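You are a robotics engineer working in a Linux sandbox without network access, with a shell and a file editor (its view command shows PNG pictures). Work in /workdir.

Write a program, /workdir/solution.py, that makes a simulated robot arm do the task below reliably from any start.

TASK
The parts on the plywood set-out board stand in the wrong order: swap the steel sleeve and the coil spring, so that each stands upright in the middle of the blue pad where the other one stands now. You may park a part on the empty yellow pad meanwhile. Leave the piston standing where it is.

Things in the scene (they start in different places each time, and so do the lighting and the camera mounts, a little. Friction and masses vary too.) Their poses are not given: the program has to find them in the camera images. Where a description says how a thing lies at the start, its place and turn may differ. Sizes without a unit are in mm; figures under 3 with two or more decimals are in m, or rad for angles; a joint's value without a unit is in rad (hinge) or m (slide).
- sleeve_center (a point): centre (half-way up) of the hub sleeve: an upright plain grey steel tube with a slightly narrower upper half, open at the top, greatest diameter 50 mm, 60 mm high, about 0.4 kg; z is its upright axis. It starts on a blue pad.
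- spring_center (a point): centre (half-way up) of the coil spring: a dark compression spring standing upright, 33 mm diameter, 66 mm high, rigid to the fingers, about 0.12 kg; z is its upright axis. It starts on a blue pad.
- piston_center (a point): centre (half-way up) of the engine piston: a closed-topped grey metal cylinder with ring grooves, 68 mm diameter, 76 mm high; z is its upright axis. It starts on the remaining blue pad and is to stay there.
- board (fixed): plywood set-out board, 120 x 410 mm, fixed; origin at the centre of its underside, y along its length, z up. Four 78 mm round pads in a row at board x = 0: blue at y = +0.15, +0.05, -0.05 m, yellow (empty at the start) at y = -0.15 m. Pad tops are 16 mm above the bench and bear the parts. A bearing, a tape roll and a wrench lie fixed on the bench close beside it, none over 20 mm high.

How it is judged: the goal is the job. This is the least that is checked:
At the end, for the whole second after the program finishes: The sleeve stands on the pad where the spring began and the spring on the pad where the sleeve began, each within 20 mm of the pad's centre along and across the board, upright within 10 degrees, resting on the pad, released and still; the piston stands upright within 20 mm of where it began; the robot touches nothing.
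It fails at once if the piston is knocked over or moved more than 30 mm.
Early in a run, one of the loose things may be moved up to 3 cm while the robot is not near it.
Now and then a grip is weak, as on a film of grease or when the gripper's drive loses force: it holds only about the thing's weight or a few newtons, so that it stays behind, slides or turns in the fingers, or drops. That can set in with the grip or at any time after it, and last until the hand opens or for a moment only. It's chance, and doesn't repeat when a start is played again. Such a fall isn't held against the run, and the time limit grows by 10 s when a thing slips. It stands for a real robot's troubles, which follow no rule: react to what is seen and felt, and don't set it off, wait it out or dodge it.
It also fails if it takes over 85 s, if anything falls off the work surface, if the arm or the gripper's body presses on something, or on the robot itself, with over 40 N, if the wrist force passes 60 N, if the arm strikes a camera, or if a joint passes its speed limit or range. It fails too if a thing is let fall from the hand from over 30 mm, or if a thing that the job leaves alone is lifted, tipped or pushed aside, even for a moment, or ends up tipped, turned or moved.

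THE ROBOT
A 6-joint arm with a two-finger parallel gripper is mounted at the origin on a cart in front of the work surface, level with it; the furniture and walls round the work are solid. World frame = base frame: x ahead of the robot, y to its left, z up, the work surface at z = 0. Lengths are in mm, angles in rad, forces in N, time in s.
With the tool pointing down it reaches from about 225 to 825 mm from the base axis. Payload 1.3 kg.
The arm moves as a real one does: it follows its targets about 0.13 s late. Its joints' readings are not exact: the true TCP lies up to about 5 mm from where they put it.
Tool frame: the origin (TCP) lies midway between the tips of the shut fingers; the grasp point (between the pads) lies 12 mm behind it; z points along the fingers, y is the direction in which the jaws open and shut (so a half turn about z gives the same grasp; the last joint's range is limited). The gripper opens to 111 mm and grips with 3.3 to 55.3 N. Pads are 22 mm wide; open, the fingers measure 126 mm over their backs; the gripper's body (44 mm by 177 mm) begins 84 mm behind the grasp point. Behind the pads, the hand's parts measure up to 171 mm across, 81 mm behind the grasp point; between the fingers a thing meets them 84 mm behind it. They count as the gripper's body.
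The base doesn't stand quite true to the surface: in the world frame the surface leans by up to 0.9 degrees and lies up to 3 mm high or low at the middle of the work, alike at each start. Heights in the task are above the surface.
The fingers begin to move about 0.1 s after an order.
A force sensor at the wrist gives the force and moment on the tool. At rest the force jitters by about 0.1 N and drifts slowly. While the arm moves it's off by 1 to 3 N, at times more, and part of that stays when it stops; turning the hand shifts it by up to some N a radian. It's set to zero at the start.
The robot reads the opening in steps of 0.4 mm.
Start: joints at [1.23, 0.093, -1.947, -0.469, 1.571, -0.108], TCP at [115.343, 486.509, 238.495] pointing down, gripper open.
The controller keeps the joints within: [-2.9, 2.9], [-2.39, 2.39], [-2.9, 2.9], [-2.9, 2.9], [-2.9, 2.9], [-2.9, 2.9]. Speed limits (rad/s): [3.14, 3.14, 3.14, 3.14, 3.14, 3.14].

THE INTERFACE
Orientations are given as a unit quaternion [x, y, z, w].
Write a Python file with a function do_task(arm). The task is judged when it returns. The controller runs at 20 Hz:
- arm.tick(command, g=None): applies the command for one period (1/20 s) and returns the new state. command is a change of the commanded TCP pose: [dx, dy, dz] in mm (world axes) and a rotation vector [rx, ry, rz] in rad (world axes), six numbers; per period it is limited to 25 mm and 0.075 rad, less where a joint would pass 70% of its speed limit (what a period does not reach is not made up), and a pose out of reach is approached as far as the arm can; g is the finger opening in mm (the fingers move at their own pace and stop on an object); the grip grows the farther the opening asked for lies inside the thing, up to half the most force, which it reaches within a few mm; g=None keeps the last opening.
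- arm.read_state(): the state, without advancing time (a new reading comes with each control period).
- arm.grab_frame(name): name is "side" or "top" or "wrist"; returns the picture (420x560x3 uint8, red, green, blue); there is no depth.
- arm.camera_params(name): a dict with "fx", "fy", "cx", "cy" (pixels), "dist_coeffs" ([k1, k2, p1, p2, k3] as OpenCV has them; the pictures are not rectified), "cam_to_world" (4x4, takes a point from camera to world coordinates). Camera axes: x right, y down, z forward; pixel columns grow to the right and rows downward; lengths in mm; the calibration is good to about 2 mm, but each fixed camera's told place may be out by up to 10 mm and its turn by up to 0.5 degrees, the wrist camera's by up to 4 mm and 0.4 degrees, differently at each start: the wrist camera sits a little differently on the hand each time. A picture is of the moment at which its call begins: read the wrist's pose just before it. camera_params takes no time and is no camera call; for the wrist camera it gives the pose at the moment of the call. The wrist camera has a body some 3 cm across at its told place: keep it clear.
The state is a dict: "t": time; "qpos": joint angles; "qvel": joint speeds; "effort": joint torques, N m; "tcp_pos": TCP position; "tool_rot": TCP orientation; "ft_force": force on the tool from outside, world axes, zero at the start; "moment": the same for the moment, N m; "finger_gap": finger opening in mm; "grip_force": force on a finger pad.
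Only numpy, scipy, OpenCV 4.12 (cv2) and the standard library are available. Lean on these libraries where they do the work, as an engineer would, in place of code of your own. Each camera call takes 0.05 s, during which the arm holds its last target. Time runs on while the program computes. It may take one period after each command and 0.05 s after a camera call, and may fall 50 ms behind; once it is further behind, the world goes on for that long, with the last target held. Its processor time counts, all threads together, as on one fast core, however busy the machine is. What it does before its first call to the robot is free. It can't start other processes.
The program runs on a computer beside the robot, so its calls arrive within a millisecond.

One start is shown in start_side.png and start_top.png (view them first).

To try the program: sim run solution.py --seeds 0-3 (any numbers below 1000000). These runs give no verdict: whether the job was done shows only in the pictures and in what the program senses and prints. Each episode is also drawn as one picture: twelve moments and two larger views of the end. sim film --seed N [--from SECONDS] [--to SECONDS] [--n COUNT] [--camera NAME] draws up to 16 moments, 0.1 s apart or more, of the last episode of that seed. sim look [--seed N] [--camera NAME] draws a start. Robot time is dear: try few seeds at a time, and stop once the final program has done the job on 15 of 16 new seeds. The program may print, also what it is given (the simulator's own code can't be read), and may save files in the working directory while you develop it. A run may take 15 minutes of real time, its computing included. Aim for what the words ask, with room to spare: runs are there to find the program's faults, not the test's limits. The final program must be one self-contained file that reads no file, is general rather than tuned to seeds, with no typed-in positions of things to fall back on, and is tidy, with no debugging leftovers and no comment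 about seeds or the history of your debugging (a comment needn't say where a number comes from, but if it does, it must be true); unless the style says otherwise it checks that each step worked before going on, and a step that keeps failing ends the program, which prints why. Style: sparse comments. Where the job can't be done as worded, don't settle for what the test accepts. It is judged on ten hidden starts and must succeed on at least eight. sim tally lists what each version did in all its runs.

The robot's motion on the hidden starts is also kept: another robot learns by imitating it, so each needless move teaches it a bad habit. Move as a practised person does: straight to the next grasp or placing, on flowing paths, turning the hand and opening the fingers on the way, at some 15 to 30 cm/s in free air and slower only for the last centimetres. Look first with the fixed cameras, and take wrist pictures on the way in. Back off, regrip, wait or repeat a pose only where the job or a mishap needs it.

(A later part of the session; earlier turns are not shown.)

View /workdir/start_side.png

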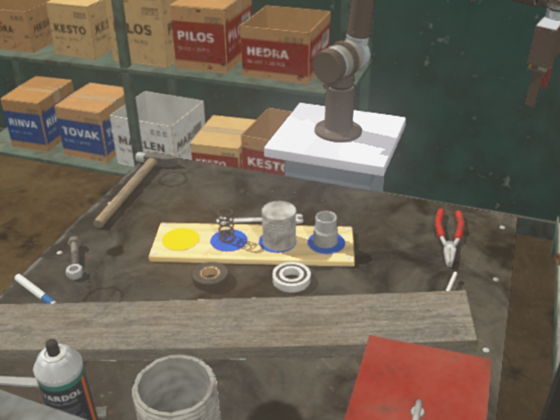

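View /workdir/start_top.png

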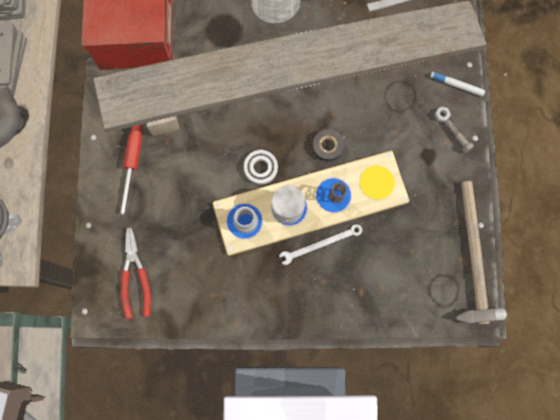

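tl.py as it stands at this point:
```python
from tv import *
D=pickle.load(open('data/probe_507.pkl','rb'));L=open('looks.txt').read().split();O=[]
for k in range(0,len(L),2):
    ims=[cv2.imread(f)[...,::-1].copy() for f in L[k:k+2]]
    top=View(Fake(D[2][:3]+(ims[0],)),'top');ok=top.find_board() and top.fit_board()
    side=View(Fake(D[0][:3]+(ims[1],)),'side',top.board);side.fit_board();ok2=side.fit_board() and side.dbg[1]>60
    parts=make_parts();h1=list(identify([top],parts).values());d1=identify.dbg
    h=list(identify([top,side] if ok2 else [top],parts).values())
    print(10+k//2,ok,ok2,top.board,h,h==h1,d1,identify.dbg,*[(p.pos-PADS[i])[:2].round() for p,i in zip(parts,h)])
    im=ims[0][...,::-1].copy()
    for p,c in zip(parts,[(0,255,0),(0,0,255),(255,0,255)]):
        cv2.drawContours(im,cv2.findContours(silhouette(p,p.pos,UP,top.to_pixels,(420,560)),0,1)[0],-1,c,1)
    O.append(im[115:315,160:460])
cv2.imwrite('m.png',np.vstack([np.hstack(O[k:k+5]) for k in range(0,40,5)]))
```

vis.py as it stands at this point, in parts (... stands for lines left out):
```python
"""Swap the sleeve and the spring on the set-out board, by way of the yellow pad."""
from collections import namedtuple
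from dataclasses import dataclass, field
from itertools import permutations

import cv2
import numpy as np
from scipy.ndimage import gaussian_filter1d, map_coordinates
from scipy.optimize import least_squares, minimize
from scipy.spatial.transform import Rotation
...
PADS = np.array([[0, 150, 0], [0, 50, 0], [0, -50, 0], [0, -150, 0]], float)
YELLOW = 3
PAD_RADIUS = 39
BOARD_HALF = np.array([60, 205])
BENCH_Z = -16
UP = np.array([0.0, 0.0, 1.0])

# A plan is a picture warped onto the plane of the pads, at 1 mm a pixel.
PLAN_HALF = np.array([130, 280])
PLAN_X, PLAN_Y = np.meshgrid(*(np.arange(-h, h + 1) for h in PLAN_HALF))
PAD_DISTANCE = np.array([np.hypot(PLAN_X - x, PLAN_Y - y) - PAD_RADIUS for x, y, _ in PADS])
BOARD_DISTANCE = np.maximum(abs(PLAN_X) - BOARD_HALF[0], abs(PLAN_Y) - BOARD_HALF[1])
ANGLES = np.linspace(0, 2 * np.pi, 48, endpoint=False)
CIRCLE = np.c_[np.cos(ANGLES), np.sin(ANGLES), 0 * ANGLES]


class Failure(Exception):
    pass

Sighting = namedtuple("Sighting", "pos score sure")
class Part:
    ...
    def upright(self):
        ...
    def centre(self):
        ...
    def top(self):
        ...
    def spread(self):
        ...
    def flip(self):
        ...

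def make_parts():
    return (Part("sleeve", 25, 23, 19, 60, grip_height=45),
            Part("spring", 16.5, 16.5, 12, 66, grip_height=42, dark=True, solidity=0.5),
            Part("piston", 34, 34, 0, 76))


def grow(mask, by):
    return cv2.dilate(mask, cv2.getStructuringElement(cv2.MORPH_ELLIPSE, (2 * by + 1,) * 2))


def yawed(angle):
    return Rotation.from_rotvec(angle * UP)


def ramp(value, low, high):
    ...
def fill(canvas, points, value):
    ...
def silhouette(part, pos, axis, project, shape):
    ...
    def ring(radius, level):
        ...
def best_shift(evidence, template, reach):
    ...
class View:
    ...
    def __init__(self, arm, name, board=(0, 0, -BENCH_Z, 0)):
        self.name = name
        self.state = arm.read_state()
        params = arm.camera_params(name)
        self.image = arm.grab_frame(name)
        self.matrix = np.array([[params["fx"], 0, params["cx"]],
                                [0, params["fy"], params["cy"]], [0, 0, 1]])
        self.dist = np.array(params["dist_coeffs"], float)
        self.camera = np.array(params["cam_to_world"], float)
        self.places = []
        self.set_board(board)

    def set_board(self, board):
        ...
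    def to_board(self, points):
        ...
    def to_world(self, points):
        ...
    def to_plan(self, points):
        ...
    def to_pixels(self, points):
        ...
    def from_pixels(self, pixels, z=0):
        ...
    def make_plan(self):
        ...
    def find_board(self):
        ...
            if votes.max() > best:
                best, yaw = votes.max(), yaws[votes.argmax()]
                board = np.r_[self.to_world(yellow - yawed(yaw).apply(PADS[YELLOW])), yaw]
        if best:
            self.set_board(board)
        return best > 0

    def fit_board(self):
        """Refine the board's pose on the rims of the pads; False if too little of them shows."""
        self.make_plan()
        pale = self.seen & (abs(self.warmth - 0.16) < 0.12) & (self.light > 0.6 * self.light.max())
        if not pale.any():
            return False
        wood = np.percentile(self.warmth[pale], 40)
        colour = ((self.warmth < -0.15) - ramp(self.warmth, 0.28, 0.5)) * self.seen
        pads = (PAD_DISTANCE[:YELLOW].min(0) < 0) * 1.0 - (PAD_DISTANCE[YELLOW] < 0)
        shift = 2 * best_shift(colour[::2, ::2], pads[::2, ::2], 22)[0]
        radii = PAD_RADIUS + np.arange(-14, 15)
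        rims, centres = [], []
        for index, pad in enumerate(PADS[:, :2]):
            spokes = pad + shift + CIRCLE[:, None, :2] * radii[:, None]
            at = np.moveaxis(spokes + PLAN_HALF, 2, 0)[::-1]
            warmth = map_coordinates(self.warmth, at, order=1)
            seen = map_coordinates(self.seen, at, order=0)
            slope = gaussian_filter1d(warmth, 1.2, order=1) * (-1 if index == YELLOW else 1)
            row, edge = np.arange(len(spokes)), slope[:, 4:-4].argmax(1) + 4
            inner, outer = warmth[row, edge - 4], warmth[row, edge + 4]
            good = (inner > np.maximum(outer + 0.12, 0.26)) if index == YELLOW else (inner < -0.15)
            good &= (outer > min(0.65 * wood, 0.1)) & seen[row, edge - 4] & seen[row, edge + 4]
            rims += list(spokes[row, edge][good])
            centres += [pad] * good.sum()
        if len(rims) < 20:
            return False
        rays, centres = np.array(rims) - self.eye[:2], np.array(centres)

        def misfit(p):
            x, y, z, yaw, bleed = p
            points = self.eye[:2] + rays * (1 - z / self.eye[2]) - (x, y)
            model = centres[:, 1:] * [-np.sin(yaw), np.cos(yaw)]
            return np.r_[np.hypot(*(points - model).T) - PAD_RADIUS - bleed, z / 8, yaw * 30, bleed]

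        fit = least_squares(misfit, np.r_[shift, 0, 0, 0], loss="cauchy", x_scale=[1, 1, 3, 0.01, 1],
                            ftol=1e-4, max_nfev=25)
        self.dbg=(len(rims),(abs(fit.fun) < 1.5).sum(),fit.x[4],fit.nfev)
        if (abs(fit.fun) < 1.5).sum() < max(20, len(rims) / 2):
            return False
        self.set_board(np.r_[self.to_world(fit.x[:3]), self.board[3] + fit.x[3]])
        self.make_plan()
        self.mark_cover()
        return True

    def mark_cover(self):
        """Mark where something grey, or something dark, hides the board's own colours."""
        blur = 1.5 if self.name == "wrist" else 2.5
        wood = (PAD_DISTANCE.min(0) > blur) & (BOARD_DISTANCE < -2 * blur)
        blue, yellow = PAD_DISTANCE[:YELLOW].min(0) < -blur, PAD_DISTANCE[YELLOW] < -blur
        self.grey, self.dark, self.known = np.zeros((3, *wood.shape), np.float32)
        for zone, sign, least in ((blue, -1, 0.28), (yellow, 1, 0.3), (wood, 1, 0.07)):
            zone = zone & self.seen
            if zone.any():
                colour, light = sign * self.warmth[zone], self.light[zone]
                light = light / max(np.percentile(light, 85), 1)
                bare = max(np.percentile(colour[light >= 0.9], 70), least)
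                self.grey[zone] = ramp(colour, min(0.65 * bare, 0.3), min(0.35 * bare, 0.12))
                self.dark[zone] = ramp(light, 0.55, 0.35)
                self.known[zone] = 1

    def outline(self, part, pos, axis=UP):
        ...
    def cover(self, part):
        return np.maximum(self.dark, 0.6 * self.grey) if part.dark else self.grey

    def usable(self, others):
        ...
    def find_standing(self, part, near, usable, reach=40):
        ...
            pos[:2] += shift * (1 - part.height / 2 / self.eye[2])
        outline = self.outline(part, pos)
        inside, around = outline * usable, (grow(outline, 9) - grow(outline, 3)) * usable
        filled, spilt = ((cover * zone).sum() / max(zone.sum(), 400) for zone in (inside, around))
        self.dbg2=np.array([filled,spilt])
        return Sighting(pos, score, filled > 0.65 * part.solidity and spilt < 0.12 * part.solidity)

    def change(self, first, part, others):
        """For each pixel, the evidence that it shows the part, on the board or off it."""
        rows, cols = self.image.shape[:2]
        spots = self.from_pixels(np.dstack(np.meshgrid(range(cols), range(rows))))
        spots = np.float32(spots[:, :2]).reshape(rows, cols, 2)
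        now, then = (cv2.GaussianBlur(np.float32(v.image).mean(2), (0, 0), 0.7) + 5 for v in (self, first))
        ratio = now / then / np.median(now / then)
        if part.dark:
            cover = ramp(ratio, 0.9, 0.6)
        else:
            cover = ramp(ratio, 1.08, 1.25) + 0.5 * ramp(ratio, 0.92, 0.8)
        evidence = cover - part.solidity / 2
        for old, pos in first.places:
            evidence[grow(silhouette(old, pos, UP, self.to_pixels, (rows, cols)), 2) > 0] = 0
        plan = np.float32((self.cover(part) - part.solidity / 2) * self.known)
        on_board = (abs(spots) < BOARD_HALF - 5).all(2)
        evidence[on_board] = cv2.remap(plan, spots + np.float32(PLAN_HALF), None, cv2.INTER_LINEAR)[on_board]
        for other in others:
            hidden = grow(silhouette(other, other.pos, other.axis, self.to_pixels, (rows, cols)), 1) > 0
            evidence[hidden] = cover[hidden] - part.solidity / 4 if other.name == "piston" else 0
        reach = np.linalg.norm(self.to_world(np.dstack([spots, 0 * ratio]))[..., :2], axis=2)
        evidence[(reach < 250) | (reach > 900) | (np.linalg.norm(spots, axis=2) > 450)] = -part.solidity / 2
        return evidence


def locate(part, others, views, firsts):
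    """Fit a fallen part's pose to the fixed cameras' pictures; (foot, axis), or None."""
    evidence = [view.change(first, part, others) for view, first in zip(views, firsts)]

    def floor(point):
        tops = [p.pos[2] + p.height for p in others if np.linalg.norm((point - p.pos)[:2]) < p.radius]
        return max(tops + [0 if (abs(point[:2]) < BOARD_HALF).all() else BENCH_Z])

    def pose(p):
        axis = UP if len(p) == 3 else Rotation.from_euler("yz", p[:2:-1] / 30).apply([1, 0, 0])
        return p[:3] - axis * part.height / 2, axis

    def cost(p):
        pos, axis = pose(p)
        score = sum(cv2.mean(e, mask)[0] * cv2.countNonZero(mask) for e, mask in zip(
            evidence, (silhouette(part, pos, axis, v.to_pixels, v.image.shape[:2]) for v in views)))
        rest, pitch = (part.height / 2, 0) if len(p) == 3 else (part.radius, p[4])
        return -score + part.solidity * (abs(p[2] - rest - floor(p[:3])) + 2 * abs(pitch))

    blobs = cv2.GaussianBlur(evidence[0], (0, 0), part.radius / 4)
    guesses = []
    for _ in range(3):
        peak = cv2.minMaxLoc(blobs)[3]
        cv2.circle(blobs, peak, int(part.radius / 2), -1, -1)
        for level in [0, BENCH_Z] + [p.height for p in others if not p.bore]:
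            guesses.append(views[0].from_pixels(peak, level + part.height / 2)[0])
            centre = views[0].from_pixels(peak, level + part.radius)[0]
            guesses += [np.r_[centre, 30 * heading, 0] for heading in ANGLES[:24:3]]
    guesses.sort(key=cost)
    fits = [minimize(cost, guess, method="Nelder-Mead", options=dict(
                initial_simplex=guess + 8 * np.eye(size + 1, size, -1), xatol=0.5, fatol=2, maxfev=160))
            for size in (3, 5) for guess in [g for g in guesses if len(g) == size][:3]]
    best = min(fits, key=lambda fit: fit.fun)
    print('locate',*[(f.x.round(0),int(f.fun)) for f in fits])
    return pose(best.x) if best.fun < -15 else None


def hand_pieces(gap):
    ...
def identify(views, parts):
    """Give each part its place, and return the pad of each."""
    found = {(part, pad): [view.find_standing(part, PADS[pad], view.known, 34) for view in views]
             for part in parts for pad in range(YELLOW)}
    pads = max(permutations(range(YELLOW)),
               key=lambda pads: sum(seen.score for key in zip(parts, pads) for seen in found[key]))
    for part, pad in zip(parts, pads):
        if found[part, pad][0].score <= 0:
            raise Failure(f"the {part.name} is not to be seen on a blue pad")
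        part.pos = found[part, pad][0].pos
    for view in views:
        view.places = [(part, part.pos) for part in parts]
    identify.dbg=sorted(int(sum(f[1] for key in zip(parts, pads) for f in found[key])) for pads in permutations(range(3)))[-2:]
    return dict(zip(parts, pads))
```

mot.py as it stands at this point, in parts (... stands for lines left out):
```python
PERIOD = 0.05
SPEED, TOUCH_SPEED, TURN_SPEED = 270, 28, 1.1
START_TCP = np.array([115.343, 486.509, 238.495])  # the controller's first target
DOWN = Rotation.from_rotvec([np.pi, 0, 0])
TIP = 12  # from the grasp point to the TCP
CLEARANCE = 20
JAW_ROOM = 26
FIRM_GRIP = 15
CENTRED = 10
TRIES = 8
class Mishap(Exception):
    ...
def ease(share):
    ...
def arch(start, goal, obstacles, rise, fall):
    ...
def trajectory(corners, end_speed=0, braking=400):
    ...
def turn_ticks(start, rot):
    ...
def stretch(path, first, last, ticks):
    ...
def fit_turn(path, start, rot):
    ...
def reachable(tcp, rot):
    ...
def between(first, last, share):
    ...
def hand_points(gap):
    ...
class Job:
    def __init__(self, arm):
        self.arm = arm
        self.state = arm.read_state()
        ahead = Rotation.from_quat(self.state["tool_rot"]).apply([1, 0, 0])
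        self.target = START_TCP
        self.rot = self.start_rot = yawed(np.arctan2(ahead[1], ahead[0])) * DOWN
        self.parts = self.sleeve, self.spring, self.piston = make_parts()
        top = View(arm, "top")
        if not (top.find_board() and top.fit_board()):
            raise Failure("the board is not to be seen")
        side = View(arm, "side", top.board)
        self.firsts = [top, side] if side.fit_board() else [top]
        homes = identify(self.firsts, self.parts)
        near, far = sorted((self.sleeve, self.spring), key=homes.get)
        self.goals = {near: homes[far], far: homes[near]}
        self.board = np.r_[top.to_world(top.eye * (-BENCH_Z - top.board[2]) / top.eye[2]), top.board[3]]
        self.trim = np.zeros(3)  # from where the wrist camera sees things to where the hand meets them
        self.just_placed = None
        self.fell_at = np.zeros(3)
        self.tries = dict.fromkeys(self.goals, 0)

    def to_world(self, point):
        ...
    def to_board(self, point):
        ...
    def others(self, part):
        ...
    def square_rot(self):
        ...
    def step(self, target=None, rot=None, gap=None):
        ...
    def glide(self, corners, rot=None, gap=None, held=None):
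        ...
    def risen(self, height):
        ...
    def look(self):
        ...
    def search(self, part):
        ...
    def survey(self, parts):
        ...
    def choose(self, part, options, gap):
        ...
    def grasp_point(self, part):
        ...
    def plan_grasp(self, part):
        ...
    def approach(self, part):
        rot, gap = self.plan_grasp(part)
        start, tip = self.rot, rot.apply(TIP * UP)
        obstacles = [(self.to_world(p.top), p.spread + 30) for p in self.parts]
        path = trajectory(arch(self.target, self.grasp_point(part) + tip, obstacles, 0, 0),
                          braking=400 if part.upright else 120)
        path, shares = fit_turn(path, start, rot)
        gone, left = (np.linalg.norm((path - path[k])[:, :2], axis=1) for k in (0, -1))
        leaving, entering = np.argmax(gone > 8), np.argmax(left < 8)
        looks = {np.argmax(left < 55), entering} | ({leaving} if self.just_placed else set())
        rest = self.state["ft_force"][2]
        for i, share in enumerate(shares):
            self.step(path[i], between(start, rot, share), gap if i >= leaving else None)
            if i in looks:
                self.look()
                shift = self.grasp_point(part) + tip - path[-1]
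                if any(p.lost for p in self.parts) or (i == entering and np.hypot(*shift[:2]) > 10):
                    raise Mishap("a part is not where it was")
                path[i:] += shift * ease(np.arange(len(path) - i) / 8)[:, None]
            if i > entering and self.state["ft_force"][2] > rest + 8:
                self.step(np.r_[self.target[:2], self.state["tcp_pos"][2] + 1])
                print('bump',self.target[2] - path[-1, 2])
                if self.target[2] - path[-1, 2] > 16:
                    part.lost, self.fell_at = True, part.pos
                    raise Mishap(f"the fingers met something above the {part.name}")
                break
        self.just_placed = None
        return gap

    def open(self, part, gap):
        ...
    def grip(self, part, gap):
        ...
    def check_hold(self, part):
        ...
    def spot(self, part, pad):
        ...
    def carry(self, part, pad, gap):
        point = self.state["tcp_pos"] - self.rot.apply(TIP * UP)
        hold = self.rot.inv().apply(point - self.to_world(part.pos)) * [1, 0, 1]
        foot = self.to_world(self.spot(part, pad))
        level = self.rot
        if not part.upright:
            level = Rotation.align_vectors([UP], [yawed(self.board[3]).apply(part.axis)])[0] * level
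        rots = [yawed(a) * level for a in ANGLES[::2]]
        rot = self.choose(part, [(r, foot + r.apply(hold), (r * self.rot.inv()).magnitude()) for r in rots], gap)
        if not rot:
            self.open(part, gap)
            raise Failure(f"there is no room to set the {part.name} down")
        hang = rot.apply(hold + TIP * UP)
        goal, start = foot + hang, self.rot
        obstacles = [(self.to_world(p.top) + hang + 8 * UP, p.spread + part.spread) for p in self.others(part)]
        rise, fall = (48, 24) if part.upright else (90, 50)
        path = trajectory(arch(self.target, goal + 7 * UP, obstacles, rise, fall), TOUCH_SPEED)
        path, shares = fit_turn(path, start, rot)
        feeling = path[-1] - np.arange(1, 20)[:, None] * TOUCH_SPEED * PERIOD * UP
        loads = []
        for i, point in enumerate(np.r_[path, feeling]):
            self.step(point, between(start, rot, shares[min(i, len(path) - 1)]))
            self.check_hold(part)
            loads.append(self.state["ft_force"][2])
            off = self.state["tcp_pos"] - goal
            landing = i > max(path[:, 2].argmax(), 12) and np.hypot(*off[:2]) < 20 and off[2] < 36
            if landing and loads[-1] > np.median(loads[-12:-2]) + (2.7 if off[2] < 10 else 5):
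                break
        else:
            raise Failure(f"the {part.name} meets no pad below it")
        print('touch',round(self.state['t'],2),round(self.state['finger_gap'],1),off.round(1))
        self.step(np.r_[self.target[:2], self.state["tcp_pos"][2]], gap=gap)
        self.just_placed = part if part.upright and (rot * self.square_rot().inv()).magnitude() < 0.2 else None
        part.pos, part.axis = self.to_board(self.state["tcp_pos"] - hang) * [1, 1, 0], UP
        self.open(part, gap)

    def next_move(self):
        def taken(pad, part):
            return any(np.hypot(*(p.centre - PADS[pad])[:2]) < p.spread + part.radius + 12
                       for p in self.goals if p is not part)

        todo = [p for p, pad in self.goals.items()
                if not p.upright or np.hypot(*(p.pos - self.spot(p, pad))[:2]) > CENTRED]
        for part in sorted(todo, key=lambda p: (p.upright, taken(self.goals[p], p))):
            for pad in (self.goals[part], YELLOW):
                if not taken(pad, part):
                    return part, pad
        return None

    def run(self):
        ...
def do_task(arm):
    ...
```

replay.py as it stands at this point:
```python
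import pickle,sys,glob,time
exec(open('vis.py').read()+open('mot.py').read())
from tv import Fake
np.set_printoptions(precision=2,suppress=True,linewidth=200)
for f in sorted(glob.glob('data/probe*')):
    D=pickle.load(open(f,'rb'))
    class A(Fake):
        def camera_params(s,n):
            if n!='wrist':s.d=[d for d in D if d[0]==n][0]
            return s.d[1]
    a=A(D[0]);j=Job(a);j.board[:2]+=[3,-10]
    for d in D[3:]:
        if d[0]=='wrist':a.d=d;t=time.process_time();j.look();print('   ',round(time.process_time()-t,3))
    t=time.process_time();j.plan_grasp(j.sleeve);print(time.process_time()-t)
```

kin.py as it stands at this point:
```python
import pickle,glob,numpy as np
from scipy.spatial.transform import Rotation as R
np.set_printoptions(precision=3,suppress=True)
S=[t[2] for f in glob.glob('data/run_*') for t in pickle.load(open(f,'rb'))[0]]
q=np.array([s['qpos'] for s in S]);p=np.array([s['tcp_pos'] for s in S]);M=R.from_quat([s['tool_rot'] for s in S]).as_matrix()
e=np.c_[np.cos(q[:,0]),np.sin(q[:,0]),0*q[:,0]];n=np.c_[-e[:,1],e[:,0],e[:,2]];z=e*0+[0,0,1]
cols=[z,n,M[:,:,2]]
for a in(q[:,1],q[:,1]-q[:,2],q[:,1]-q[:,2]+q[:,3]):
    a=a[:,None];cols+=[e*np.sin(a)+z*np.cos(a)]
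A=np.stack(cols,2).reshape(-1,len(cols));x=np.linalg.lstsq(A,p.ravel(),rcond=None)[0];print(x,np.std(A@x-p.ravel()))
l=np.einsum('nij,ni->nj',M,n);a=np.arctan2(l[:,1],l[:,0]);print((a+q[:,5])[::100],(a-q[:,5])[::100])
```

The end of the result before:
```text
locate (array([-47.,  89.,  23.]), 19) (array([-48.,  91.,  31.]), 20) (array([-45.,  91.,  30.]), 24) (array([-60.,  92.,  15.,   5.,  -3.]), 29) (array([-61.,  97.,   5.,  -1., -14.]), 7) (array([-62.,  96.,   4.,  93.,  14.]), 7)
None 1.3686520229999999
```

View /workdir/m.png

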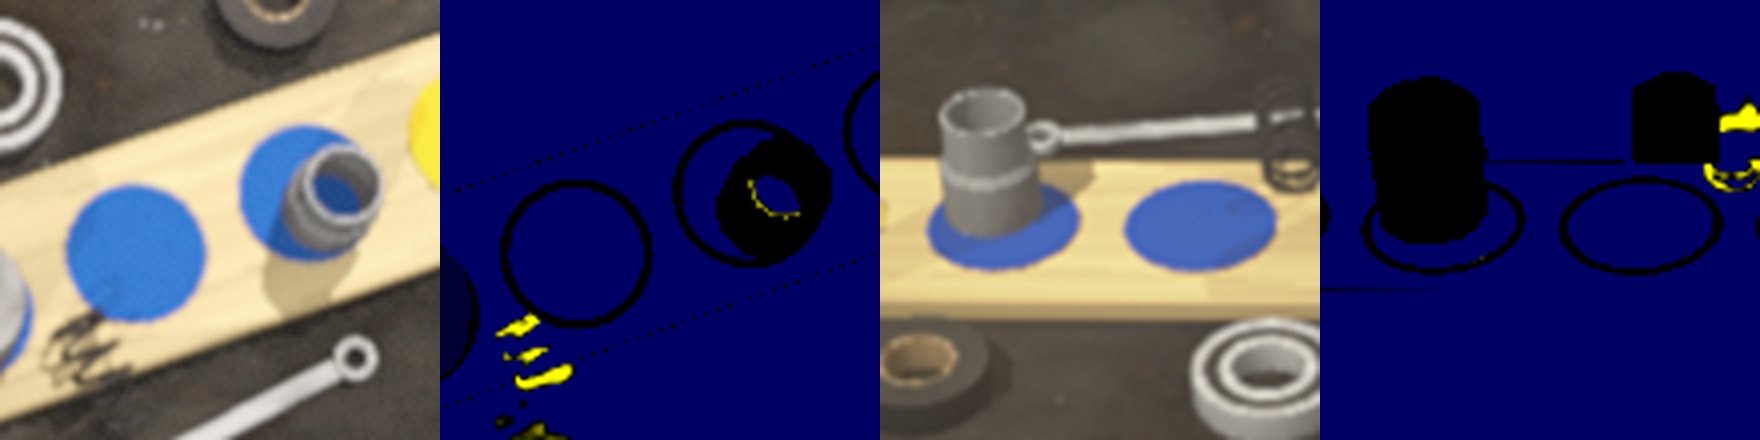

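```bash
cd /workdir; python3 - <<'E'
s=open('vis.py').read()
a=s.index("    def fit_board");b=s.index("    def mark_cover")
s=s[:a]+'''    def find_steps(self, values, points, normals):
        """Where a plan's values rise most along each normal, and the warmth and light on either side."""
        spokes = points[:, None] + normals[:, None] * np.arange(-14, 15)[:, None]
        at = np.moveaxis(spokes + PLAN_HALF, 2, 0)[::-1]
        slope = gaussian_filter1d(map_coordinates(values, at, order=1), 1.2, order=1)
        row, step = np.arange(len(spokes)), slope[:, 4:-4].argmax(1) + 4
        sides = at[:, row, [step - 4, step + 4]]
        seen, warmth, light = (map_coordinates(m, sides, order=0) for m in (self.seen, self.warmth, self.light))
        return spokes[row, step], seen.all(0), warmth, light

    def fit_board(self):
        """Refine the board's pose on its edges and the pads' rims; False if too little of them shows."""
        self.make_plan()
        pale = self.seen & (abs(self.warmth - 0.16) < 0.12) & (self.light > 0.6 * self.light.max())
        if not pale.any():
            return False
        woody = min(0.65 * np.percentile(self.warmth[pale], 40), 0.1)
        colour = ((self.warmth < -0.15) - ramp(self.warmth, 0.28, 0.5) + 0.3 * pale) * self.seen
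        layout = (BOARD_DISTANCE < 0) * 0.3 + BLUE_ZONE - (PAD_DISTANCE[YELLOW] < 0)
        shift = 2 * best_shift(colour[::2, ::2], layout[::2, ::2], 22)[0]

        rims, centres = [], []
        for index, pad in enumerate(PADS[:, :2]):
            points, good, (inner, outer), _ = self.find_steps(
                -self.warmth if index == YELLOW else self.warmth,
                pad + shift + PAD_RADIUS * CIRCLE[:, :2], CIRCLE[:, :2])
            good &= (inner > np.maximum(outer + 0.12, 0.26)) if index == YELLOW else (inner < -0.15)
            good &= outer > woody
            rims += list(points[good])
            centres += [pad] * good.sum()
        if len(rims) < 12:
            return False
        edges, good, warmth, light = self.find_steps(-self.light, EDGES + shift, EDGE_NORMALS)
        reaches = (EDGES * EDGE_NORMALS).sum(1)
        good &= (warmth[0] > woody) & (light[1] < 0.6 * light[0])
        good &= EDGE_NORMALS @ self.eye[:2] < reaches + 0.08 * self.eye[2]  # its side face is hidden
        rays, centres = np.r_[rims, edges[good]] - self.eye[:2], np.array(centres)

        def misfit(p):
            x, y, z, yaw = p[:4]
            points = self.eye[:2] + rays * (1 - z / self.eye[2]) - (x, y)
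            on_rims, on_edges = np.split(points @ yawed(yaw).as_matrix()[:2, :2], [len(rims)])
            return np.r_[np.hypot(*(on_rims - centres).T) - PAD_RADIUS - p[4],
                         (on_edges * EDGE_NORMALS[good]).sum(1) - reaches[good] - p[5],
                         z / 8, yaw * 30, np.tile(p[4:], 3)]  # p[4:] is the wood's glare past its edges

        fit = least_squares(misfit, np.r_[shift, 0, 0, 0, 0], loss="cauchy",
                            x_scale=[1, 1, 3, 0.01, 1, 1], ftol=1e-4, max_nfev=25)
        self.dbg=(len(rims),good.sum(),*fit.x[4:],fit.nfev)
        close = abs(fit.fun[:len(rays)]) < 2
        if close[:len(rims)].sum() < max(10, len(rims) / 2) or close.sum() < 24:
            return False
        self.set_board(np.r_[self.to_world(fit.x[:3]), self.board[3] + fit.x[3]])
        self.make_plan()
        self.mark_cover()
        return True

'''+s[b:]
s=s.replace("ANGLES = np","BLUE_ZONE = PAD_DISTANCE[:YELLOW].min(0) < 0\nEDGES = BOARD_HALF * np.array([(side, k) for side in (-1, 1) for k in np.linspace(-0.9, 0.9, 30)]\n                              + [(k, side) for side in (-1, 1) for k in np.linspace(-0.7, 0.7, 10)])\nEDGE_NORMALS = np.trunc(EDGES / BOARD_HALF)\nANGLES = np")
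s=s.replace('''        return np.maximum(self.dark, 0.6 * self.grey) if part.dark else self.grey''','''        return closed(np.maximum(self.dark, 0.6 * self.grey), 3) if part.dark else self.grey''')
s=s.replace("for zone, sign, least in ((blue, -1, 0.28), (yellow, 1, 0.3), (wood, 1, 0.07)):","for zone, sign, limits in ((blue, -1, (0.28, 0.45)), (yellow, 1, (0.3, 0.7)), (wood, 1, (0.07, 0.25))):")
s=s.replace("max(np.percentile(colour[light >= 0.9], 70), least)","np.clip(np.percentile(colour[light >= min(light.max(), 0.9)], 70), *limits)").replace("ramp(colour, min(0.65 * bare, 0.3), min(0.35 * bare, 0.12))","ramp(colour, 0.65 * bare, 0.33 * bare)")
s=s.replace('''def grow(mask, by):
    return cv2.dilate(mask, cv2.getStructuringElement(cv2.MORPH_ELLIPSE, (2 * by + 1,) * 2))
''','''def disc(radius):
    return cv2.getStructuringElement(cv2.MORPH_ELLIPSE, (2 * radius + 1,) * 2)


def grow(mask, by):
    return cv2.dilate(mask, disc(by))


def closed(image, by):
    return cv2.morphologyEx(image, cv2.MORPH_CLOSE, disc(by))
''')
a=s.index("    def change");b=s.index("def locate")
s=s[:a]+'''    def change(self, first, part, others):
        """For each pixel, the evidence that it now shows the part, on the board or off it."""
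        rows, cols = shape = self.image.shape[:2]
        spots = self.from_pixels(np.dstack(np.meshgrid(range(cols), range(rows))))
        spots = np.float32(spots[:, :2]).reshape(rows, cols, 2)
        vacated, hidden = (
            grow(sum(silhouette(p, p.pos, p.axis, self.to_pixels, shape) for p in parts), 2) > 0
            for parts in (first.parts, others))
        now, then = (cv2.GaussianBlur(np.float32(v.image).max(2), (0, 0), 0.7) + 1 for v in (self, first))
        then *= np.median(now / then)
        if part.dark:
            behind = np.minimum(closed(now, 10), np.where(vacated, 255, then))
            wire = (behind - now) / np.maximum(behind - 0.65 * np.median(now), 25)
            cover = closed(ramp(wire, 0.18, 0.4) * ~hidden, 4)
            evidence = cover - 0.35
        else:
            evidence = (ramp(now / then, 1.08, 1.25) + 0.5 * ramp(now / then, 0.92, 0.8) - 0.5) * ~vacated
            plan = cv2.remap((self.grey - 0.5) * self.known, spots + np.float32(PLAN_HALF), None, cv2.INTER_LINEAR)
            evidence = np.where((abs(spots) < BOARD_HALF + 3).all(2), plan, evidence)
        evidence[hidden] = 0
        evidence[np.linalg.norm(spots, axis=2) > 450] = -1
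        return evidence


'''+s[b:]
s=s.replace("self.places = []","self.parts = []").replace("view.places = [(part, part.pos) for part in parts]","view.parts = [replace(part) for part in parts]").replace("dataclass, field","dataclass, field, replace")
s=s.replace("-score + part.solidity * (abs(p[2] - rest - floor(p[:3])) + 2 * abs(pitch))","abs(p[2] - rest - floor(p[:3])) + 2 * abs(pitch) - score")
open('vis.py','w').write(s)

s=open('mot.py').read()
s=s.replace('''        else:
            raise Failure(f"the {part.name} meets no pad below it")
''','').replace("np.arange(1, 20)[:, None]","np.arange(1, 18)[:, None]").replace("off[2] < 36","off[2] < 30")
s=s.replace('''        near, far = sorted((self.sleeve, self.spring), key=homes.get)
        self.goals = {near: homes[far], far: homes[near]}''','''        self.goals = {self.sleeve: homes[self.spring], self.spring: homes[self.sleeve]}''')
s=s.replace('''        for part in sorted(todo, key=lambda p: (p.upright, taken(self.goals[p], p))):''','''        hand = self.to_board(self.target)
        for part in sorted(todo, key=lambda p: (p.upright, taken(self.goals[p], p), abs(p.pos[1] - hand[1]))):''')
a=s.index("        leaving, entering =");b=s.index("                shift = self.grasp_point")
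s=s[:a]+'''        leaving = np.argmax(gone > 8)
        nearing, close, entering = (np.argmax(left < distance) for distance in (55, 26, 7))
        looks = {nearing, entering} | ({leaving} if self.just_placed else set())
        shaping = leaving if gap > self.state["finger_gap"] else close
        rest = self.state["ft_force"][2]
        for i, share in enumerate(shares):
            self.step(path[i], between(start, rot, share), gap if i >= shaping else None)
            if i in looks:
                if part not in self.look() and i == nearing:
                    looks.add(close)
                rest = self.state["ft_force"][2]
'''+s[b:]
open('mot.py','w').write(s)
s=open('replay.py').read()
s=s.replace("glob.glob('data/probe*')","glob.glob(sys.argv[1])").replace("D=pickle.load(open(f,'rb'))","D=pickle.load(open(f,'rb'))[1];print(f)")
s=s[:s.index("    a=A(")]+'''    a=A(D[0]);j=Job(a);B=j.board
    for d in D:
        if d[0]!='wrist':continue
        t=time.process_time();v=View(Fake(d),'wrist',B);ok=v.fit_board();t=time.process_time()-t
        if not ok:print('NO',d[2]['t']);continue
        B=v.board;r=[]
        for p in PADS:
            s=v.find_standing(j.spring,p,v.usable([j.piston]),30)
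            if s.sure:r.append((s.pos[:2],v.dbg2))
        print('%.2f %.3f'%(d[2]['t'],t),B,np.array(v.dbg),*[x for y in r for x in y])
'''
open('replay.py','w').write(s)
E
python3 replay.py 'data/run_*'; python3 tl.py | grep -c "\] True"; python3 tloc.py 31497_203:spring:20
```

View /workdir/m.png

```text
data/run_29225_361.pkl
NO 2.3
2.60 0.036 [457.07 -47.16  14.27  -0.09] [15.   32.   -0.04  0.13 17.  ] [ 14.   -51.75] [0.7 0. ]
2.70 0.046 [457.25 -47.    11.33  -0.1 ] [21.   35.   -0.28  0.12 20.  ] [ 14.79 -52.61] [0.74 0.  ]
3.00 0.038 [457.16 -47.1   11.68  -0.1 ] [25.   36.   -0.23 -0.02 12.  ] [ 14.81 -52.61] [0.79 0.  ]
6.90 0.032 [457.52 -46.63  11.45  -0.1 ] [68.   29.   -0.35 -0.58  5.  ] [ 14.55 -50.86] [0.8 0. ]
7.15 0.032 [457.68 -46.62  13.21  -0.1 ] [82.   32.   -0.38 -0.53  5.  ] [ 14.82 -50.87] [0.75 0.  ]
7.40 0.036 [457.22 -46.49  12.19  -0.1 ] [97.   33.   -0.42 -0.38  5.  ] [ 14.88 -50.88] [0.81 0.  ]
10.30 0.026 [457.09 -46.21  13.3   -0.1 ] [91.   53.   -0.77 -0.11  6.  ] [ 4.43 18.1 ] [0.81 0.  ]
11.15 0.027 [457.42 -46.51  12.72  -0.1 ] [114.    42.    -0.38  -0.56   5.  ] [ 3.53 18.21] [0.71 0.  ]
11.40 0.024 [457.72 -46.76  12.05  -0.1 ] [88.   35.   -0.36 -0.52  5.  ] [ 3.51 20.21] [0.92 0.  ]
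14.35 0.027 [457.44 -46.65  12.57  -0.1 ] [100.    28.    -0.23  -0.32   7.  ] [ 3.43 19.12] [0.73 0.  ]
14.45 0.030 [457.4  -46.59  12.64  -0.1 ] [105.    30.    -0.34  -0.2    7.  ] [ 3.47 18.78] [0.75 0.  ]
14.80 0.025 [457.27 -46.53  12.78  -0.1 ] [87.   31.   -0.32 -0.13  4.  ] [ 4.38 18.49] [0.81 0.03]
18.00 0.027 [457.09 -46.95  13.15  -0.1 ] [69.   26.   -0.51 -0.03  6.  ] [ 1.75 50.88] [0.83 0.  ]
data/run_29371_315.pkl
2.30 0.029 [576.97  70.97  20.34  -0.33] [22.   14.   -0.99  0.41 11.  ] [-12.36 151.77] [0.49 0.04]
2.55 0.031 [577.19  71.58  16.39  -0.33] [34.   21.   -0.71  0.24 13.  ] [-10.53 150.88] [0.76 0.  ] [-13.17  68.43] [0.63 0.04]
6.80 0.024 [577.58  71.11  16.55  -0.33] [49.   30.   -0.33 -0.46  7.  ] [   1.71 -146.59] [0.79 0.  ]
7.50 0.022 [577.83  75.7   18.97  -0.33] [53.   37.   -0.89 -1.2   6.  ]
7.75 0.024 [576.89  73.59  16.88  -0.33] [71.   31.   -0.44 -0.51  8.  ]
10.40 0.025 [575.34  71.91  20.12  -0.33] [38.   13.   -0.17 -0.74 10.  ]
11.40 0.029 [575.65  68.42  18.05  -0.33] [71.   34.   -1.26 -0.93  9.  ]
11.70 0.025 [576.81  69.14  15.91  -0.33] [50.  38.  -1.4 -0.8  8. ] [   1.76 -147.36] [0.41 0.  ]
15.70 0.025 [576.32  72.14  19.6   -0.33] [78.   29.   -0.33 -1.05  7.  ] [ 3.5  50.88] [0.84 0.  ]
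data/run_29911_283.pkl
2.35 0.029 [559.47  47.3   14.06  -0.3 ] [34.   29.   -0.87  0.01 12.  ] [-10.59  57.94] [0.49 0.04]
2.65 0.032 [559.47  48.18  11.64  -0.3 ] [47.   34.   -0.5   0.03 15.  ] [ 19.21 -70.09] [0.64 0.  ]
6.45 0.025 [560.45  47.36  12.95  -0.3 ] [72.   30.   -0.32 -0.46  5.  ] [ 19.05 -68.18] [0.83 0.01]
6.80 0.024 [560.05  47.99  12.29  -0.3 ] [94.   31.   -0.51 -0.49  5.  ] [ 19.25 -67.5 ] [0.87 0.  ]
10.50 0.024 [559.42  46.7   13.71  -0.3 ] [129.    33.    -0.62  -0.64   6.  ] [ 7.01 50.88] [0.83 0.  ]
10.85 0.025 [560.23  46.73  12.75  -0.3 ] [87.   33.   -0.44 -0.86  6.  ]
14.10 0.027 [559.76  47.55  13.48  -0.3 ] [119.    34.    -0.45  -0.65   8.  ] [ 7.   50.87] [0.84 0.  ]
data/run_31233_314.pkl
2.35 0.029 [592.82  24.74   9.38  -0.31] [17.   23.   -0.08 -0.08 13.  ]
2.65 0.031 [593.31  24.51  10.55  -0.3 ] [30.   25.    0.01  0.01 13.  ]
7.10 0.025 [593.82  25.02   9.85  -0.3 ] [84.   34.   -0.35 -0.56  5.  ] [ 19.22 -35.15] [0.72 0.  ]
7.40 0.024 [593.66  24.67  10.16  -0.3 ] [71.   28.   -0.33 -0.28  5.  ] [ 19.23 -35.14] [0.91 0.  ]
12.05 0.024 [593.34  24.4    9.16  -0.3 ] [87.   33.   -0.16 -0.12  4.  ]
12.40 0.023 [593.88  24.85   9.42  -0.3 ] [88.   36.   -0.3  -0.68  4.  ]
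15.65 0.025 [593.29  24.12   9.02  -0.3 ] [71.   31.   -0.18 -0.47  5.  ]
data/run_31249_288.pkl
NO 2.8
3.05 0.027 [617.11 -38.24   8.76  -0.19] [42.   34.   -0.26  0.41  8.  ]
6.85 0.025 [618.5  -36.77  11.07  -0.19] [69.   33.   -0.19 -0.61  6.  ] [   2.55 -150.85] [0.88 0.  ]
7.20 0.026 [618.6  -34.52  12.37  -0.19] [100.    42.    -0.94  -1.03   6.  ] [   2.63 -151.75] [0.68 0.  ]
7.45 0.026 [617.79 -35.73  11.58  -0.19] [114.    37.    -0.45  -0.47   7.  ] [   2.63 -151.75] [0.82 0.05]
10.40 0.033 [616.42 -36.52  12.96  -0.19] [36.   25.   -0.43 -0.04 18.  ]
11.05 0.026 [617.29 -37.74  11.5   -0.19] [117.   38.   -0.9  -0.5   6. ] [   2.64 -152.64] [0.74 0.  ]
11.35 0.026 [618.17 -37.62  10.84  -0.19] [89.   37.   -0.67 -0.9   6.  ] [   2.63 -150.  ] [0.88 0.  ]
14.35 0.028 [617.49 -36.41  11.81  -0.19] [107.    31.    -0.39  -0.34   8.  ] [  1.75 -48.25] [0.91 0.  ]
data/run_31390_282.pkl
2.15 0.030 [486.24  48.7   17.29   0.05] [28.   33.   -0.32 -0.45 13.  ]
2.45 0.025 [486.79  48.    15.42   0.05] [53.   39.   -0.33 -0.21  5.  ]
6.60 0.025 [487.3   48.54  15.47   0.05] [89.   36.   -0.34 -0.69  6.  ] [   4.37 -150.87] [0.82 0.  ]
6.90 0.025 [486.92  48.63  15.48   0.05] [122.    33.    -0.26  -0.6    5.  ] [   4.36 -152.62] [0.7 0. ]
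10.40 0.025 [487.18  48.26  15.42   0.05] [113.    34.    -0.28  -0.54   5.  ] [   4.38 -151.75] [0.8 0. ]
10.70 0.025 [487.33  48.65  14.93   0.05] [91.   35.   -0.21 -0.8   5.  ] [   4.37 -150.87] [0.84 0.  ]
14.05 0.026 [486.96  48.26  15.43   0.05] [100.    29.    -0.27  -0.62   5.  ]
data/run_31497_203.pkl
NO 2.8
NO 3.05
5.30 0.025 [ 593.08 -122.96   14.3     0.32] [114.    43.    -0.76  -0.71   8.  ]
40
locate (array([-62.,  94.,  20.]), -185) (array([-47.,  91.,  30.]), -203) (array([-48.,  93.,  31.]), -200) (array([-67., 100.,   9.,  85.,   0.]), -402) (array([-66.,  98.,   6.,  83.,   8.]), -405) (array([-69., 100.,   7., -13.,  -1.]), -401)
(array([-36.85,  86.74,  15.69]), array([-0.9 ,  0.34, -0.28])) 1.3524564019999998
```

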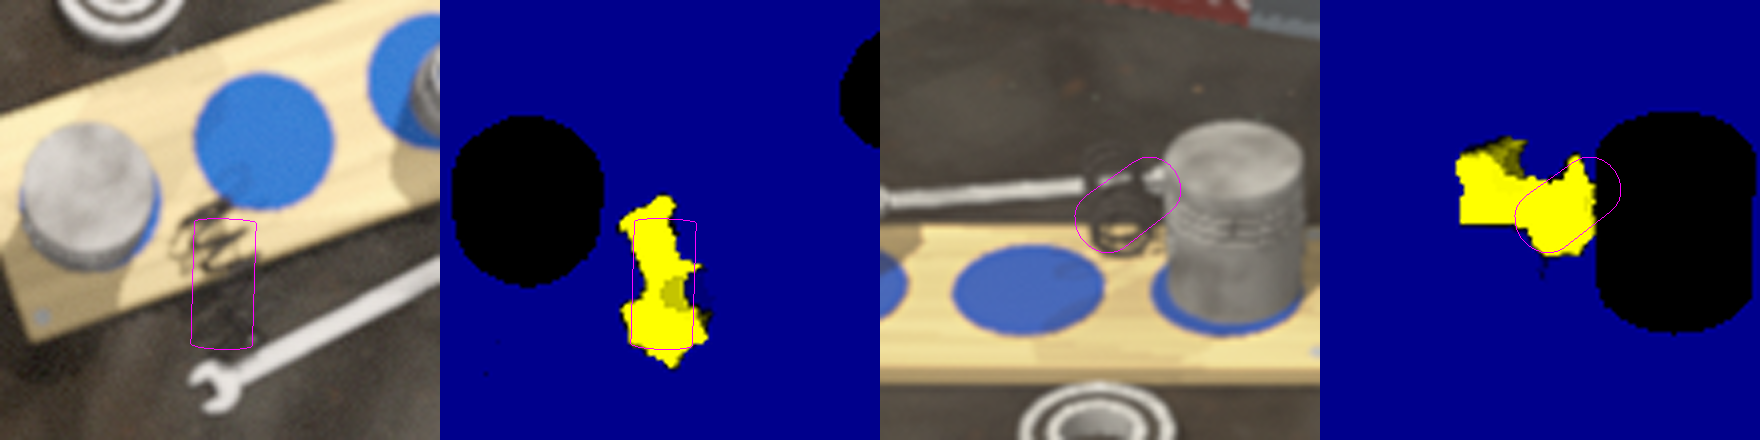

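```bash
cd /workdir; python3 - <<'E'
s=open('vis.py').read()
a=s.index("        pale = self.seen");b=s.index("        shift = 2 * best")
s=s[:a]+'''        pale = self.seen & (self.warmth > 0.06) & (self.light > 0.6 * self.light.max())
        if not pale.any():
            return False
        woody = min(0.65 * np.percentile(self.warmth[pale], 35), 0.1)
        colour = (self.warmth < -0.15) * self.seen - 0.5 * (pale & (self.warmth > woody))
        layout = 1.5 * BLUE_ZONE - 0.5 * (BOARD_DISTANCE < 0)
'''+s[b:]
s=s.replace('''            cover = closed(ramp(wire, 0.18, 0.4) * ~hidden, 4)
            evidence = cover - 0.35
''','''            evidence = (closed(ramp(wire, 0.15, 0.33) * ~hidden, 5) - 0.35) * np.where(on_board, 1, 0.4)
''').replace('''        then *= np.median(now / then)
''','''        then *= np.median(now / then)
        on_board = (abs(spots) < BOARD_HALF).all(2)
        hidden |= vacated & ~on_board
''').replace("(ramp(now / then, 1.08, 1.25) + 0.5 * ramp(now / then, 0.92, 0.8) - 0.5) * ~vacated","ramp(now / then, 1.08, 1.25) + 0.5 * ramp(now / then, 0.92, 0.8) - 0.5").replace("np.where((abs(spots) < BOARD_HALF + 3).all(2), plan","np.where(on_board, plan")
open('vis.py','w').write(s)
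E
python3 replay.py 'data/run_*' | grep -E "^(data|NO|2\.|3\.)"; python3 tl.py | grep -c "True True.*\] True"; python3 tloc.py 31497_203:spring:20
(cat vis.py mot.py hook.py harness.py; echo "SALT=1;DELAY=(9,17)") > dev.py; sim run dev.py --seeds 44-47
```

```text
data/run_29225_361.pkl
2.30 0.027 [456.98 -46.53  13.04  -0.1 ] [14.   34.   -0.63 -0.03  8.  ]
2.60 0.027 [457.28 -46.71  13.39  -0.1 ] [36.   42.   -0.62 -0.11  7.  ] [ 14.89 -51.75] [0.7 0. ]
2.70 0.029 [457.11 -46.74  13.89  -0.1 ] [37.   43.   -0.74 -0.24  6.  ] [ 14.77 -51.74] [0.76 0.  ]
3.00 0.025 [457.38 -46.77  13.93  -0.1 ] [39.   43.   -0.74 -0.22  5.  ] [ 14.79 -51.74] [0.81 0.  ]
data/run_29371_315.pkl
2.30 0.024 [577.47  69.96  20.02  -0.33] [21.   12.   -0.58  0.35 10.  ] [-12.36 152.65] [0.49 0.04]
2.55 0.023 [577.12  70.87  17.2   -0.33] [44.   19.   -0.86  0.21  7.  ] [-10.53 152.63] [0.75 0.  ] [-12.28  69.3 ] [0.65 0.03]
data/run_29911_283.pkl
2.35 0.021 [559.1   46.66  14.47  -0.3 ] [43.   37.   -0.96  0.05  8.  ] [-10.59  57.94] [0.45 0.01]
2.65 0.020 [559.16  46.82  13.72  -0.3 ] [40.   37.   -0.69 -0.29  7.  ] [ 18.32 -67.45] [0.62 0.  ]
data/run_31233_314.pkl
2.35 0.023 [592.36  23.92   9.37  -0.31] [27.   21.    0.01 -0.13  9.  ]
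2.65 0.024 [593.71  24.77  12.67  -0.3 ] [52.   30.   -0.35 -0.24  6.  ]
data/run_31249_288.pkl
2.80 0.024 [617.17 -37.88  12.67  -0.19] [44.   40.   -1.25 -0.    8.  ] [12.39 34.96] [0.56 0.03] [-21.23 -28.77] [0.78 0.06]
3.05 0.024 [617.24 -38.12   9.1   -0.19] [42.   35.   -0.36  0.33  6.  ]
data/run_31390_282.pkl
2.15 0.024 [486.04  48.26  18.37   0.05] [32.   41.   -0.69 -0.65  9.  ]
2.45 0.022 [486.97  47.89  15.05   0.05] [56.   38.   -0.17 -0.14  6.  ]
data/run_31497_203.pkl
2.80 0.023 [ 593.35 -122.44   21.03    0.32] [20.   31.   -2.32 -0.85  9.  ] [-13.21  70.26] [0.5  0.02]
3.05 0.023 [ 593.91 -123.4    15.25    0.32] [28.   38.   -0.85 -0.41  8.  ] [-14.92  68.43] [0.82 0.  ]
0
locate (array([-47.,  95.,  32.]), -172) (array([-65.,  96.,  16.]), -153) (array([-45.,  95.,  32.]), -171) (array([-61.,  99.,  12.,  -5.,  -0.]), -273) (array([-60.,  99.,  16.,  -5.,  -0.]), -284) (array([-61.,  99.,   7.,  86.,  -0.]), -273)
(array([-92.16, 104.5 ,  15.76]), array([ 0.99, -0.15,  0.  ])) 1.3648857519999997
seed 44: ran (18.6 s)
  peaks (forces smoothed over 0.04 s; joint_speed as a share of its limit): {'wrist_N': 7.1, 'joint_speed': 0.31}
  printed:
    2.8 [ 593.55 -122.97   18.27    0.32] 40 spring [-14.6  68.4] [0.55 0.01] piston [ -4.1 153. ] [0.94 0.01]
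    3.1 [ 593.47 -123.46   14.88    0.32] 52 spring [-14.6  68.4] [0.85 0.  ] piston [ -5. 153.] [0.93 0.  ]
    grip spring 4.0 32.7 27.6
    touch 6.3 32.7 [ 3.9  1.8 -3.1]
    6.95 [ 593.34 -121.8    13.73    0.32] 64 sleeve [-11.7 -56.8] [0.83 0.  ] spring [   3.  -152.1] [0.89 0.  ]
    7.15 [ 592.64 -121.05   12.75    0.32] 73 sleeve [-10.8 -56.8] [0.82 0.  ] spring [   3.  -152.1] [0.86 0.  ]
    7.45 [ 592.67 -120.03   13.12    0.32] 97 sleeve [-11.7 -56. ] [0.8  0.03] spring [   3.  -154.7] [0.56 0.  ]
    grip sleeve 8.35 45.4 27.5
    Trying again: the sleeve slipped from the fingers.
       at 8.8
    quick sleeve Sighting(pos=array([-12.26, -55.04,   0.  ]), score=1235.33935546875, sure=np.True_) [0.88 0.01]
    9.6 [ 592.76 -123.72   14.44    0.32] 135 sleeve [-12.3 -55. ] [0.87 0.02]
    9.95 [ 593.25 -123.26   13.07    0.32] 134 sleeve [-12.3 -55. ] [0.88 0.01] spring [   3.  -152.9] [0.8 0. ]
    grip sleeve 10.95 46.1 27.4
    touch 12.4 46.1 [0.5 0.7 1.6]
    13.0 [ 592.8  -122.15   17.71    0.32] 70 sleeve [ 3.5 49.6] [0.88 0.02] piston [ -5.  153.9] [0.99 0.  ]
    13.65 [ 593.98 -123.93   15.3     0.32] 119 sleeve [ 3.5 48.7] [0.93 0.02] spring [   3.  -156.4] [0.55 0.  ]
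    13.95 [ 594.05 -123.43   11.93    0.31] 90 spring [   3. -152.] [0.84 0.  ]
    grip spring 14.85 32.7 27.6
    touch 16.3 32.7 [ 1.2 -0.4  1.5]
    17.25 [ 593.24 -122.24   14.41    0.32] 113 sleeve [ 3.5 48.7] [0.84 0.  ] spring [  1.7 -49.8] [0.89 0.  ]
    Done: the sleeve and the spring are swapped.
    log 31497_346
seed 45: ran (20.25 s)
  peaks (forces smoothed over 0.04 s; joint_speed as a share of its limit): {'wrist_N': 10.63, 'joint_speed': 0.27}
  printed:
    noboard
    2.3 [595.32  44.33  12.81   0.21] 23 sleeve [-18.5 160.8] [0.91 0.  ]
    2.45 [594.59  44.61  12.65   0.2 ] 28 sleeve [-19.4 160.8] [0.91 0.  ]
    grip sleeve 3.35 47.9 27.6
    touch 6.1 47.9 [ 1.4 -0.  -4.6]
    6.75 [596.29  46.45  11.31   0.21] 66 sleeve [   2.3 -151.3] [0.92 0.  ] spring [-10.6 -50.9] [0.83 0.  ]
    7.0 [596.36  46.11  11.89   0.21] 78 sleeve [   2.3 -151.3] [0.94 0.  ] spring [-10.6 -50.9] [0.78 0.  ]
    7.3 [596.05  46.07  11.88   0.2 ] 77 sleeve [   3.2 -151.3] [0.98 0.  ] spring [-10.6 -50.9] [0.82 0.  ] piston [-1.9 51.9] [0.99 0.  ]
    grip spring 8.2 32.7 27.6
    touch 10.35 32.7 [1.8 0.1 3.1]
    10.95 [596.21  46.59  15.66   0.22] 37 spring [  6.1 149.8] [0.86 0.  ]
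    11.95 [595.98  45.87  11.41   0.21] 99 sleeve [   2.3 -151.3] [0.95 0.  ] piston [-1.9 52.8] [0.99 0.  ]
    12.25 [596.13  46.51  11.25   0.21] 89 sleeve [   2.3 -151.3] [0.92 0.  ]
    grip sleeve 13.1 46.8 27.3
    INJECT 13.8 3 15
    touch 14.35 43.6 [ 3.6 -1.8 11.2]
    15.3 [596.09  45.68  11.04   0.21] 76 sleeve [  0.5 -60.3] [0.91 0.01] piston [-1.9 51.9] [1. 0.]
    15.4 [595.97  45.74  11.87   0.21] 79 sleeve [  0.5 -60.3] [0.9  0.01] piston [-1.9 51.9] [0.99 0.  ]
    15.6 [595.96  45.8   11.3    0.21] 81 sleeve [  0.5 -60.3] [0.91 0.01] piston [-1.9 51.9] [0.99 0.  ]
    grip sleeve 16.6 46.8 27.3
    touch 17.9 46.8 [0.6 0.6 0.1]
    18.9 [595.82  45.85  11.85   0.21] 84 sleeve [  4.5 -50.1] [0.9  0.02] piston [-1.9 51.9] [0.99 0.  ]
    Done: the sleeve and the spring are swapped.
    log 30187_379
seed 46: ran (28.42 s, 0.53 s of it while the program computed)
  peaks (forces smoothed over 0.04 s; joint_speed as a share of its limit): {'wrist_N': 6.57, 'joint_speed': 0.43}
  printed:
    2.2 [549.81  45.3   14.49   0.08] 41 sleeve [ -2.  129.6] [0.97 0.  ]
    2.45 [549.16  46.    15.28   0.07] 66 sleeve [ -3.7 130.5] [0.91 0.01] spring [-6.8 43.5] [0.78 0.  ]
    grip sleeve 3.35 47.2 27.3
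    INJECT 3.9 1 12
    Trying again: the sleeve slipped from the fingers.
       at 4.45
    quick sleeve Sighting(pos=array([-70.79, -64.72,   0.  ]), score=-0.0006906623602844775, sure=np.False_) [0. 0.]
    locate (array([-50., 126.,  26.]), -94) (array([-50., 128.,  24.]), -93) (array([-50., 126.,  26.]), -93) (array([-51., 128.,  24.,  73.,   2.]), -319) (array([-50., 129.,  25.,  69.,  -0.]), -323) (array([-49., 130.,  25.,  72.,   1.]), -313)
    survey 8.05 sleeve [-49.86 129.29  24.6 ] [-0.66  0.75  0.01]
    10.68 [553.23  39.21   8.85   0.06] 91
    10.93 [550.38  41.79  11.49   0.05] 72
    11.22 [549.95  41.93  12.01   0.05] 61
    grip sleeve 12.57 47.5 27.4
    touch 15.93 47.5 [1.2 1.1 2.4]
    17.43 [549.69  46.02  17.07   0.08] 102 spring [-6.8 38.2] [0.71 0.  ] piston [  4.7 -55. ] [0.97 0.  ]
    17.88 [550.03  46.32  16.67   0.08] 95 spring [-6.8 39.1] [0.93 0.04] piston [  3.9 -55.8] [0.99 0.  ]
    grip spring 18.77 32.7 27.6
    touch 20.27 32.7 [2.7 0.4 1.6]
    20.88 [549.03  45.64  14.87   0.08] 27 spring [  4.4 146.9] [0.69 0.22] UNSURE
    Trying again: a part is not where it was.
       at 20.875
    quick spring Sighting(pos=array([  4.44, 149.43,   0.  ]), score=1108.843017578125, sure=np.True_) [0.92 0.01]
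    22.68 [549.83  46.29  14.62   0.08] 93 sleeve [   1.5 -156.4] [0.89 0.  ] piston [  3.  -55.8] [0.94 0.  ]
    22.98 [549.8   45.99  12.83   0.08] 44 sleeve [   2.4 -156.4] [0.87 0.  ] piston [  3.  -56.7] [0.97 0.  ]
    grip sleeve 23.88 46.5 27.3
    touch 26.07 46.5 [ 2.  -0.4  3.2]
    27.07 [549.79  46.09  15.8    0.08] 107 sleeve [ 4.6 50.3] [0.89 0.  ] spring [  5.3 150.3] [0.66 0.  ]
    Done: the sleeve and the spring are swapped.
    log 27890_542
seed 47: ran (35.88 s, 0.88 s of it while the program computed)
  peaks (forces smoothed over 0.04 s; joint_speed as a share of its limit): {'wrist_N': 7.67, 'joint_speed': 0.42}
  printed:
    2.4 [561.22  31.35  15.54  -0.29] 36
    2.55 [560.54  30.51  14.47  -0.29] 40 sleeve [  6.8 145.5] [0.94 0.17] UNSURE
    Trying again: a part is not where it was.
       at 2.55
    quick sleeve Sighting(pos=array([  5.94, 146.33,   0.  ]), score=1242.783447265625, sure=np.False_) [0.93 0.21]
    locate (array([  6., 149.,  34.]), -386) (array([  6., 149.,  33.]), -388) (array([  6., 147.,  32.]), -384) (array([  4., 148.,  26.,  13.,  -3.]), -268) (array([  1., 147.,  24.,  12.,  -2.]), -269) (array([  0., 146.,  23.,  11.,  -3.]), -270)
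    survey 6.4 sleeve [  5.55 148.8   32.98] [0. 0. 1.]
    9.23 [560.89  30.69  15.05  -0.29] 38
    9.38 [560.21  30.16  14.39  -0.29] 37 sleeve [  6.4 146.1] [0.91 0.12]
    9.53 [560.8   31.89  12.18  -0.28] 49 sleeve [  5.6 146.1] [0.88 0.12] UNSURE
    Trying again: a part is not where it was.
       at 9.5333
    quick sleeve Sighting(pos=array([  5.55, 147.02,   0.  ]), score=973.1988525390625, sure=np.True_) [0.88 0.07]
    10.33 [559.69  31.57  13.13  -0.28] 49 sleeve [  5.5 147. ] [0.88 0.05] piston [13.1 75.6] [0.85 0.47] UNSURE
    grip sleeve 11.58 47.2 27.3
    touch 13.63 46.8 [-2.7 -4.5 19. ]
    14.18 [560.61  31.58  10.77  -0.29] 72 sleeve [  -0.9 -158.3] [0.94 0.  ] spring [  0.1 -47.1] [0.85 0.  ]
    14.43 [561.11  33.38  10.56  -0.29] 73 sleeve [  -0.9 -158.3] [0.93 0.  ] spring [  1.  -46.2] [0.62 0.  ]
    14.73 [560.48  33.27   9.53  -0.29] 69 sleeve [  -0.  -159.2] [0.91 0.  ] spring [  1.  -47.1] [0.85 0.01] piston [ 0.  45.9] [0.98 0.  ]
    grip spring 15.63 32.7 27.6
    INJECT 16.3333 2 15
    Trying again: the spring slipped from the fingers.
       at 16.8833
    quick spring Sighting(pos=array([40.39, 71.3 ,  0.  ]), score=185.5028839111328, sure=np.False_) [0.41 0.09]
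    locate (array([ 14., -67.,  31.]), -213) (array([ 13., -65.,  32.]), -213) (array([ 13., -73.,  23.]), -190) (array([ 20., -80.,  16.,  54.,   3.]), -583) (array([ 20., -81.,  15.,  54.,   1.]), -585) (array([ 20., -80.,  15.,  52.,   0.]), -584)
    survey 20.7333 spring [ 20.4  -80.85  15.15] [ 0.22 -0.97  0.04]
    24.02 [560.37  31.43  14.14  -0.29] 75 piston [ 0.9 44.2] [0.95 0.  ]
    24.27 [560.6   32.07  13.42  -0.29] 78 piston [ 0.9 44.2] [0.95 0.  ]
    24.57 [560.16  32.72  10.64  -0.29] 64 piston [ 0.  46.7] [0.97 0.  ]
    grip spring 25.88 32.7 27.5
    touch 28.98 32.7 [1.5 0.2 8.7]
    30.82 [559.37  28.94   8.67  -0.29] 82 sleeve [  -0.9 -159.2] [0.96 0.  ]
    31.18 [559.8   29.14   8.22  -0.29] 81 sleeve [  -0.9 -157.4] [0.92 0.  ]
    grip sleeve 32.02 47.5 27.2
    touch 33.52 47.5 [ 2.8 -0.6  1.7]
    34.52 [559.87  30.77  10.03  -0.29] 73 sleeve [  6.5 -49.6] [0.87 0.  ] piston [ 0.  46.7] [0.99 0.  ]
    Done: the sleeve and the spring are swapped.
    log 29834_691
seed 44 drawn, picture: /workdir/pics/film_13_44.png
seed 45 drawn, picture: /workdir/pics/film_13_45.png
seed 46 drawn, picture: /workdir/pics/film_13_46.png
seed 47 drawn, picture: /workdir/pics/film_13_47.png
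4 run
```

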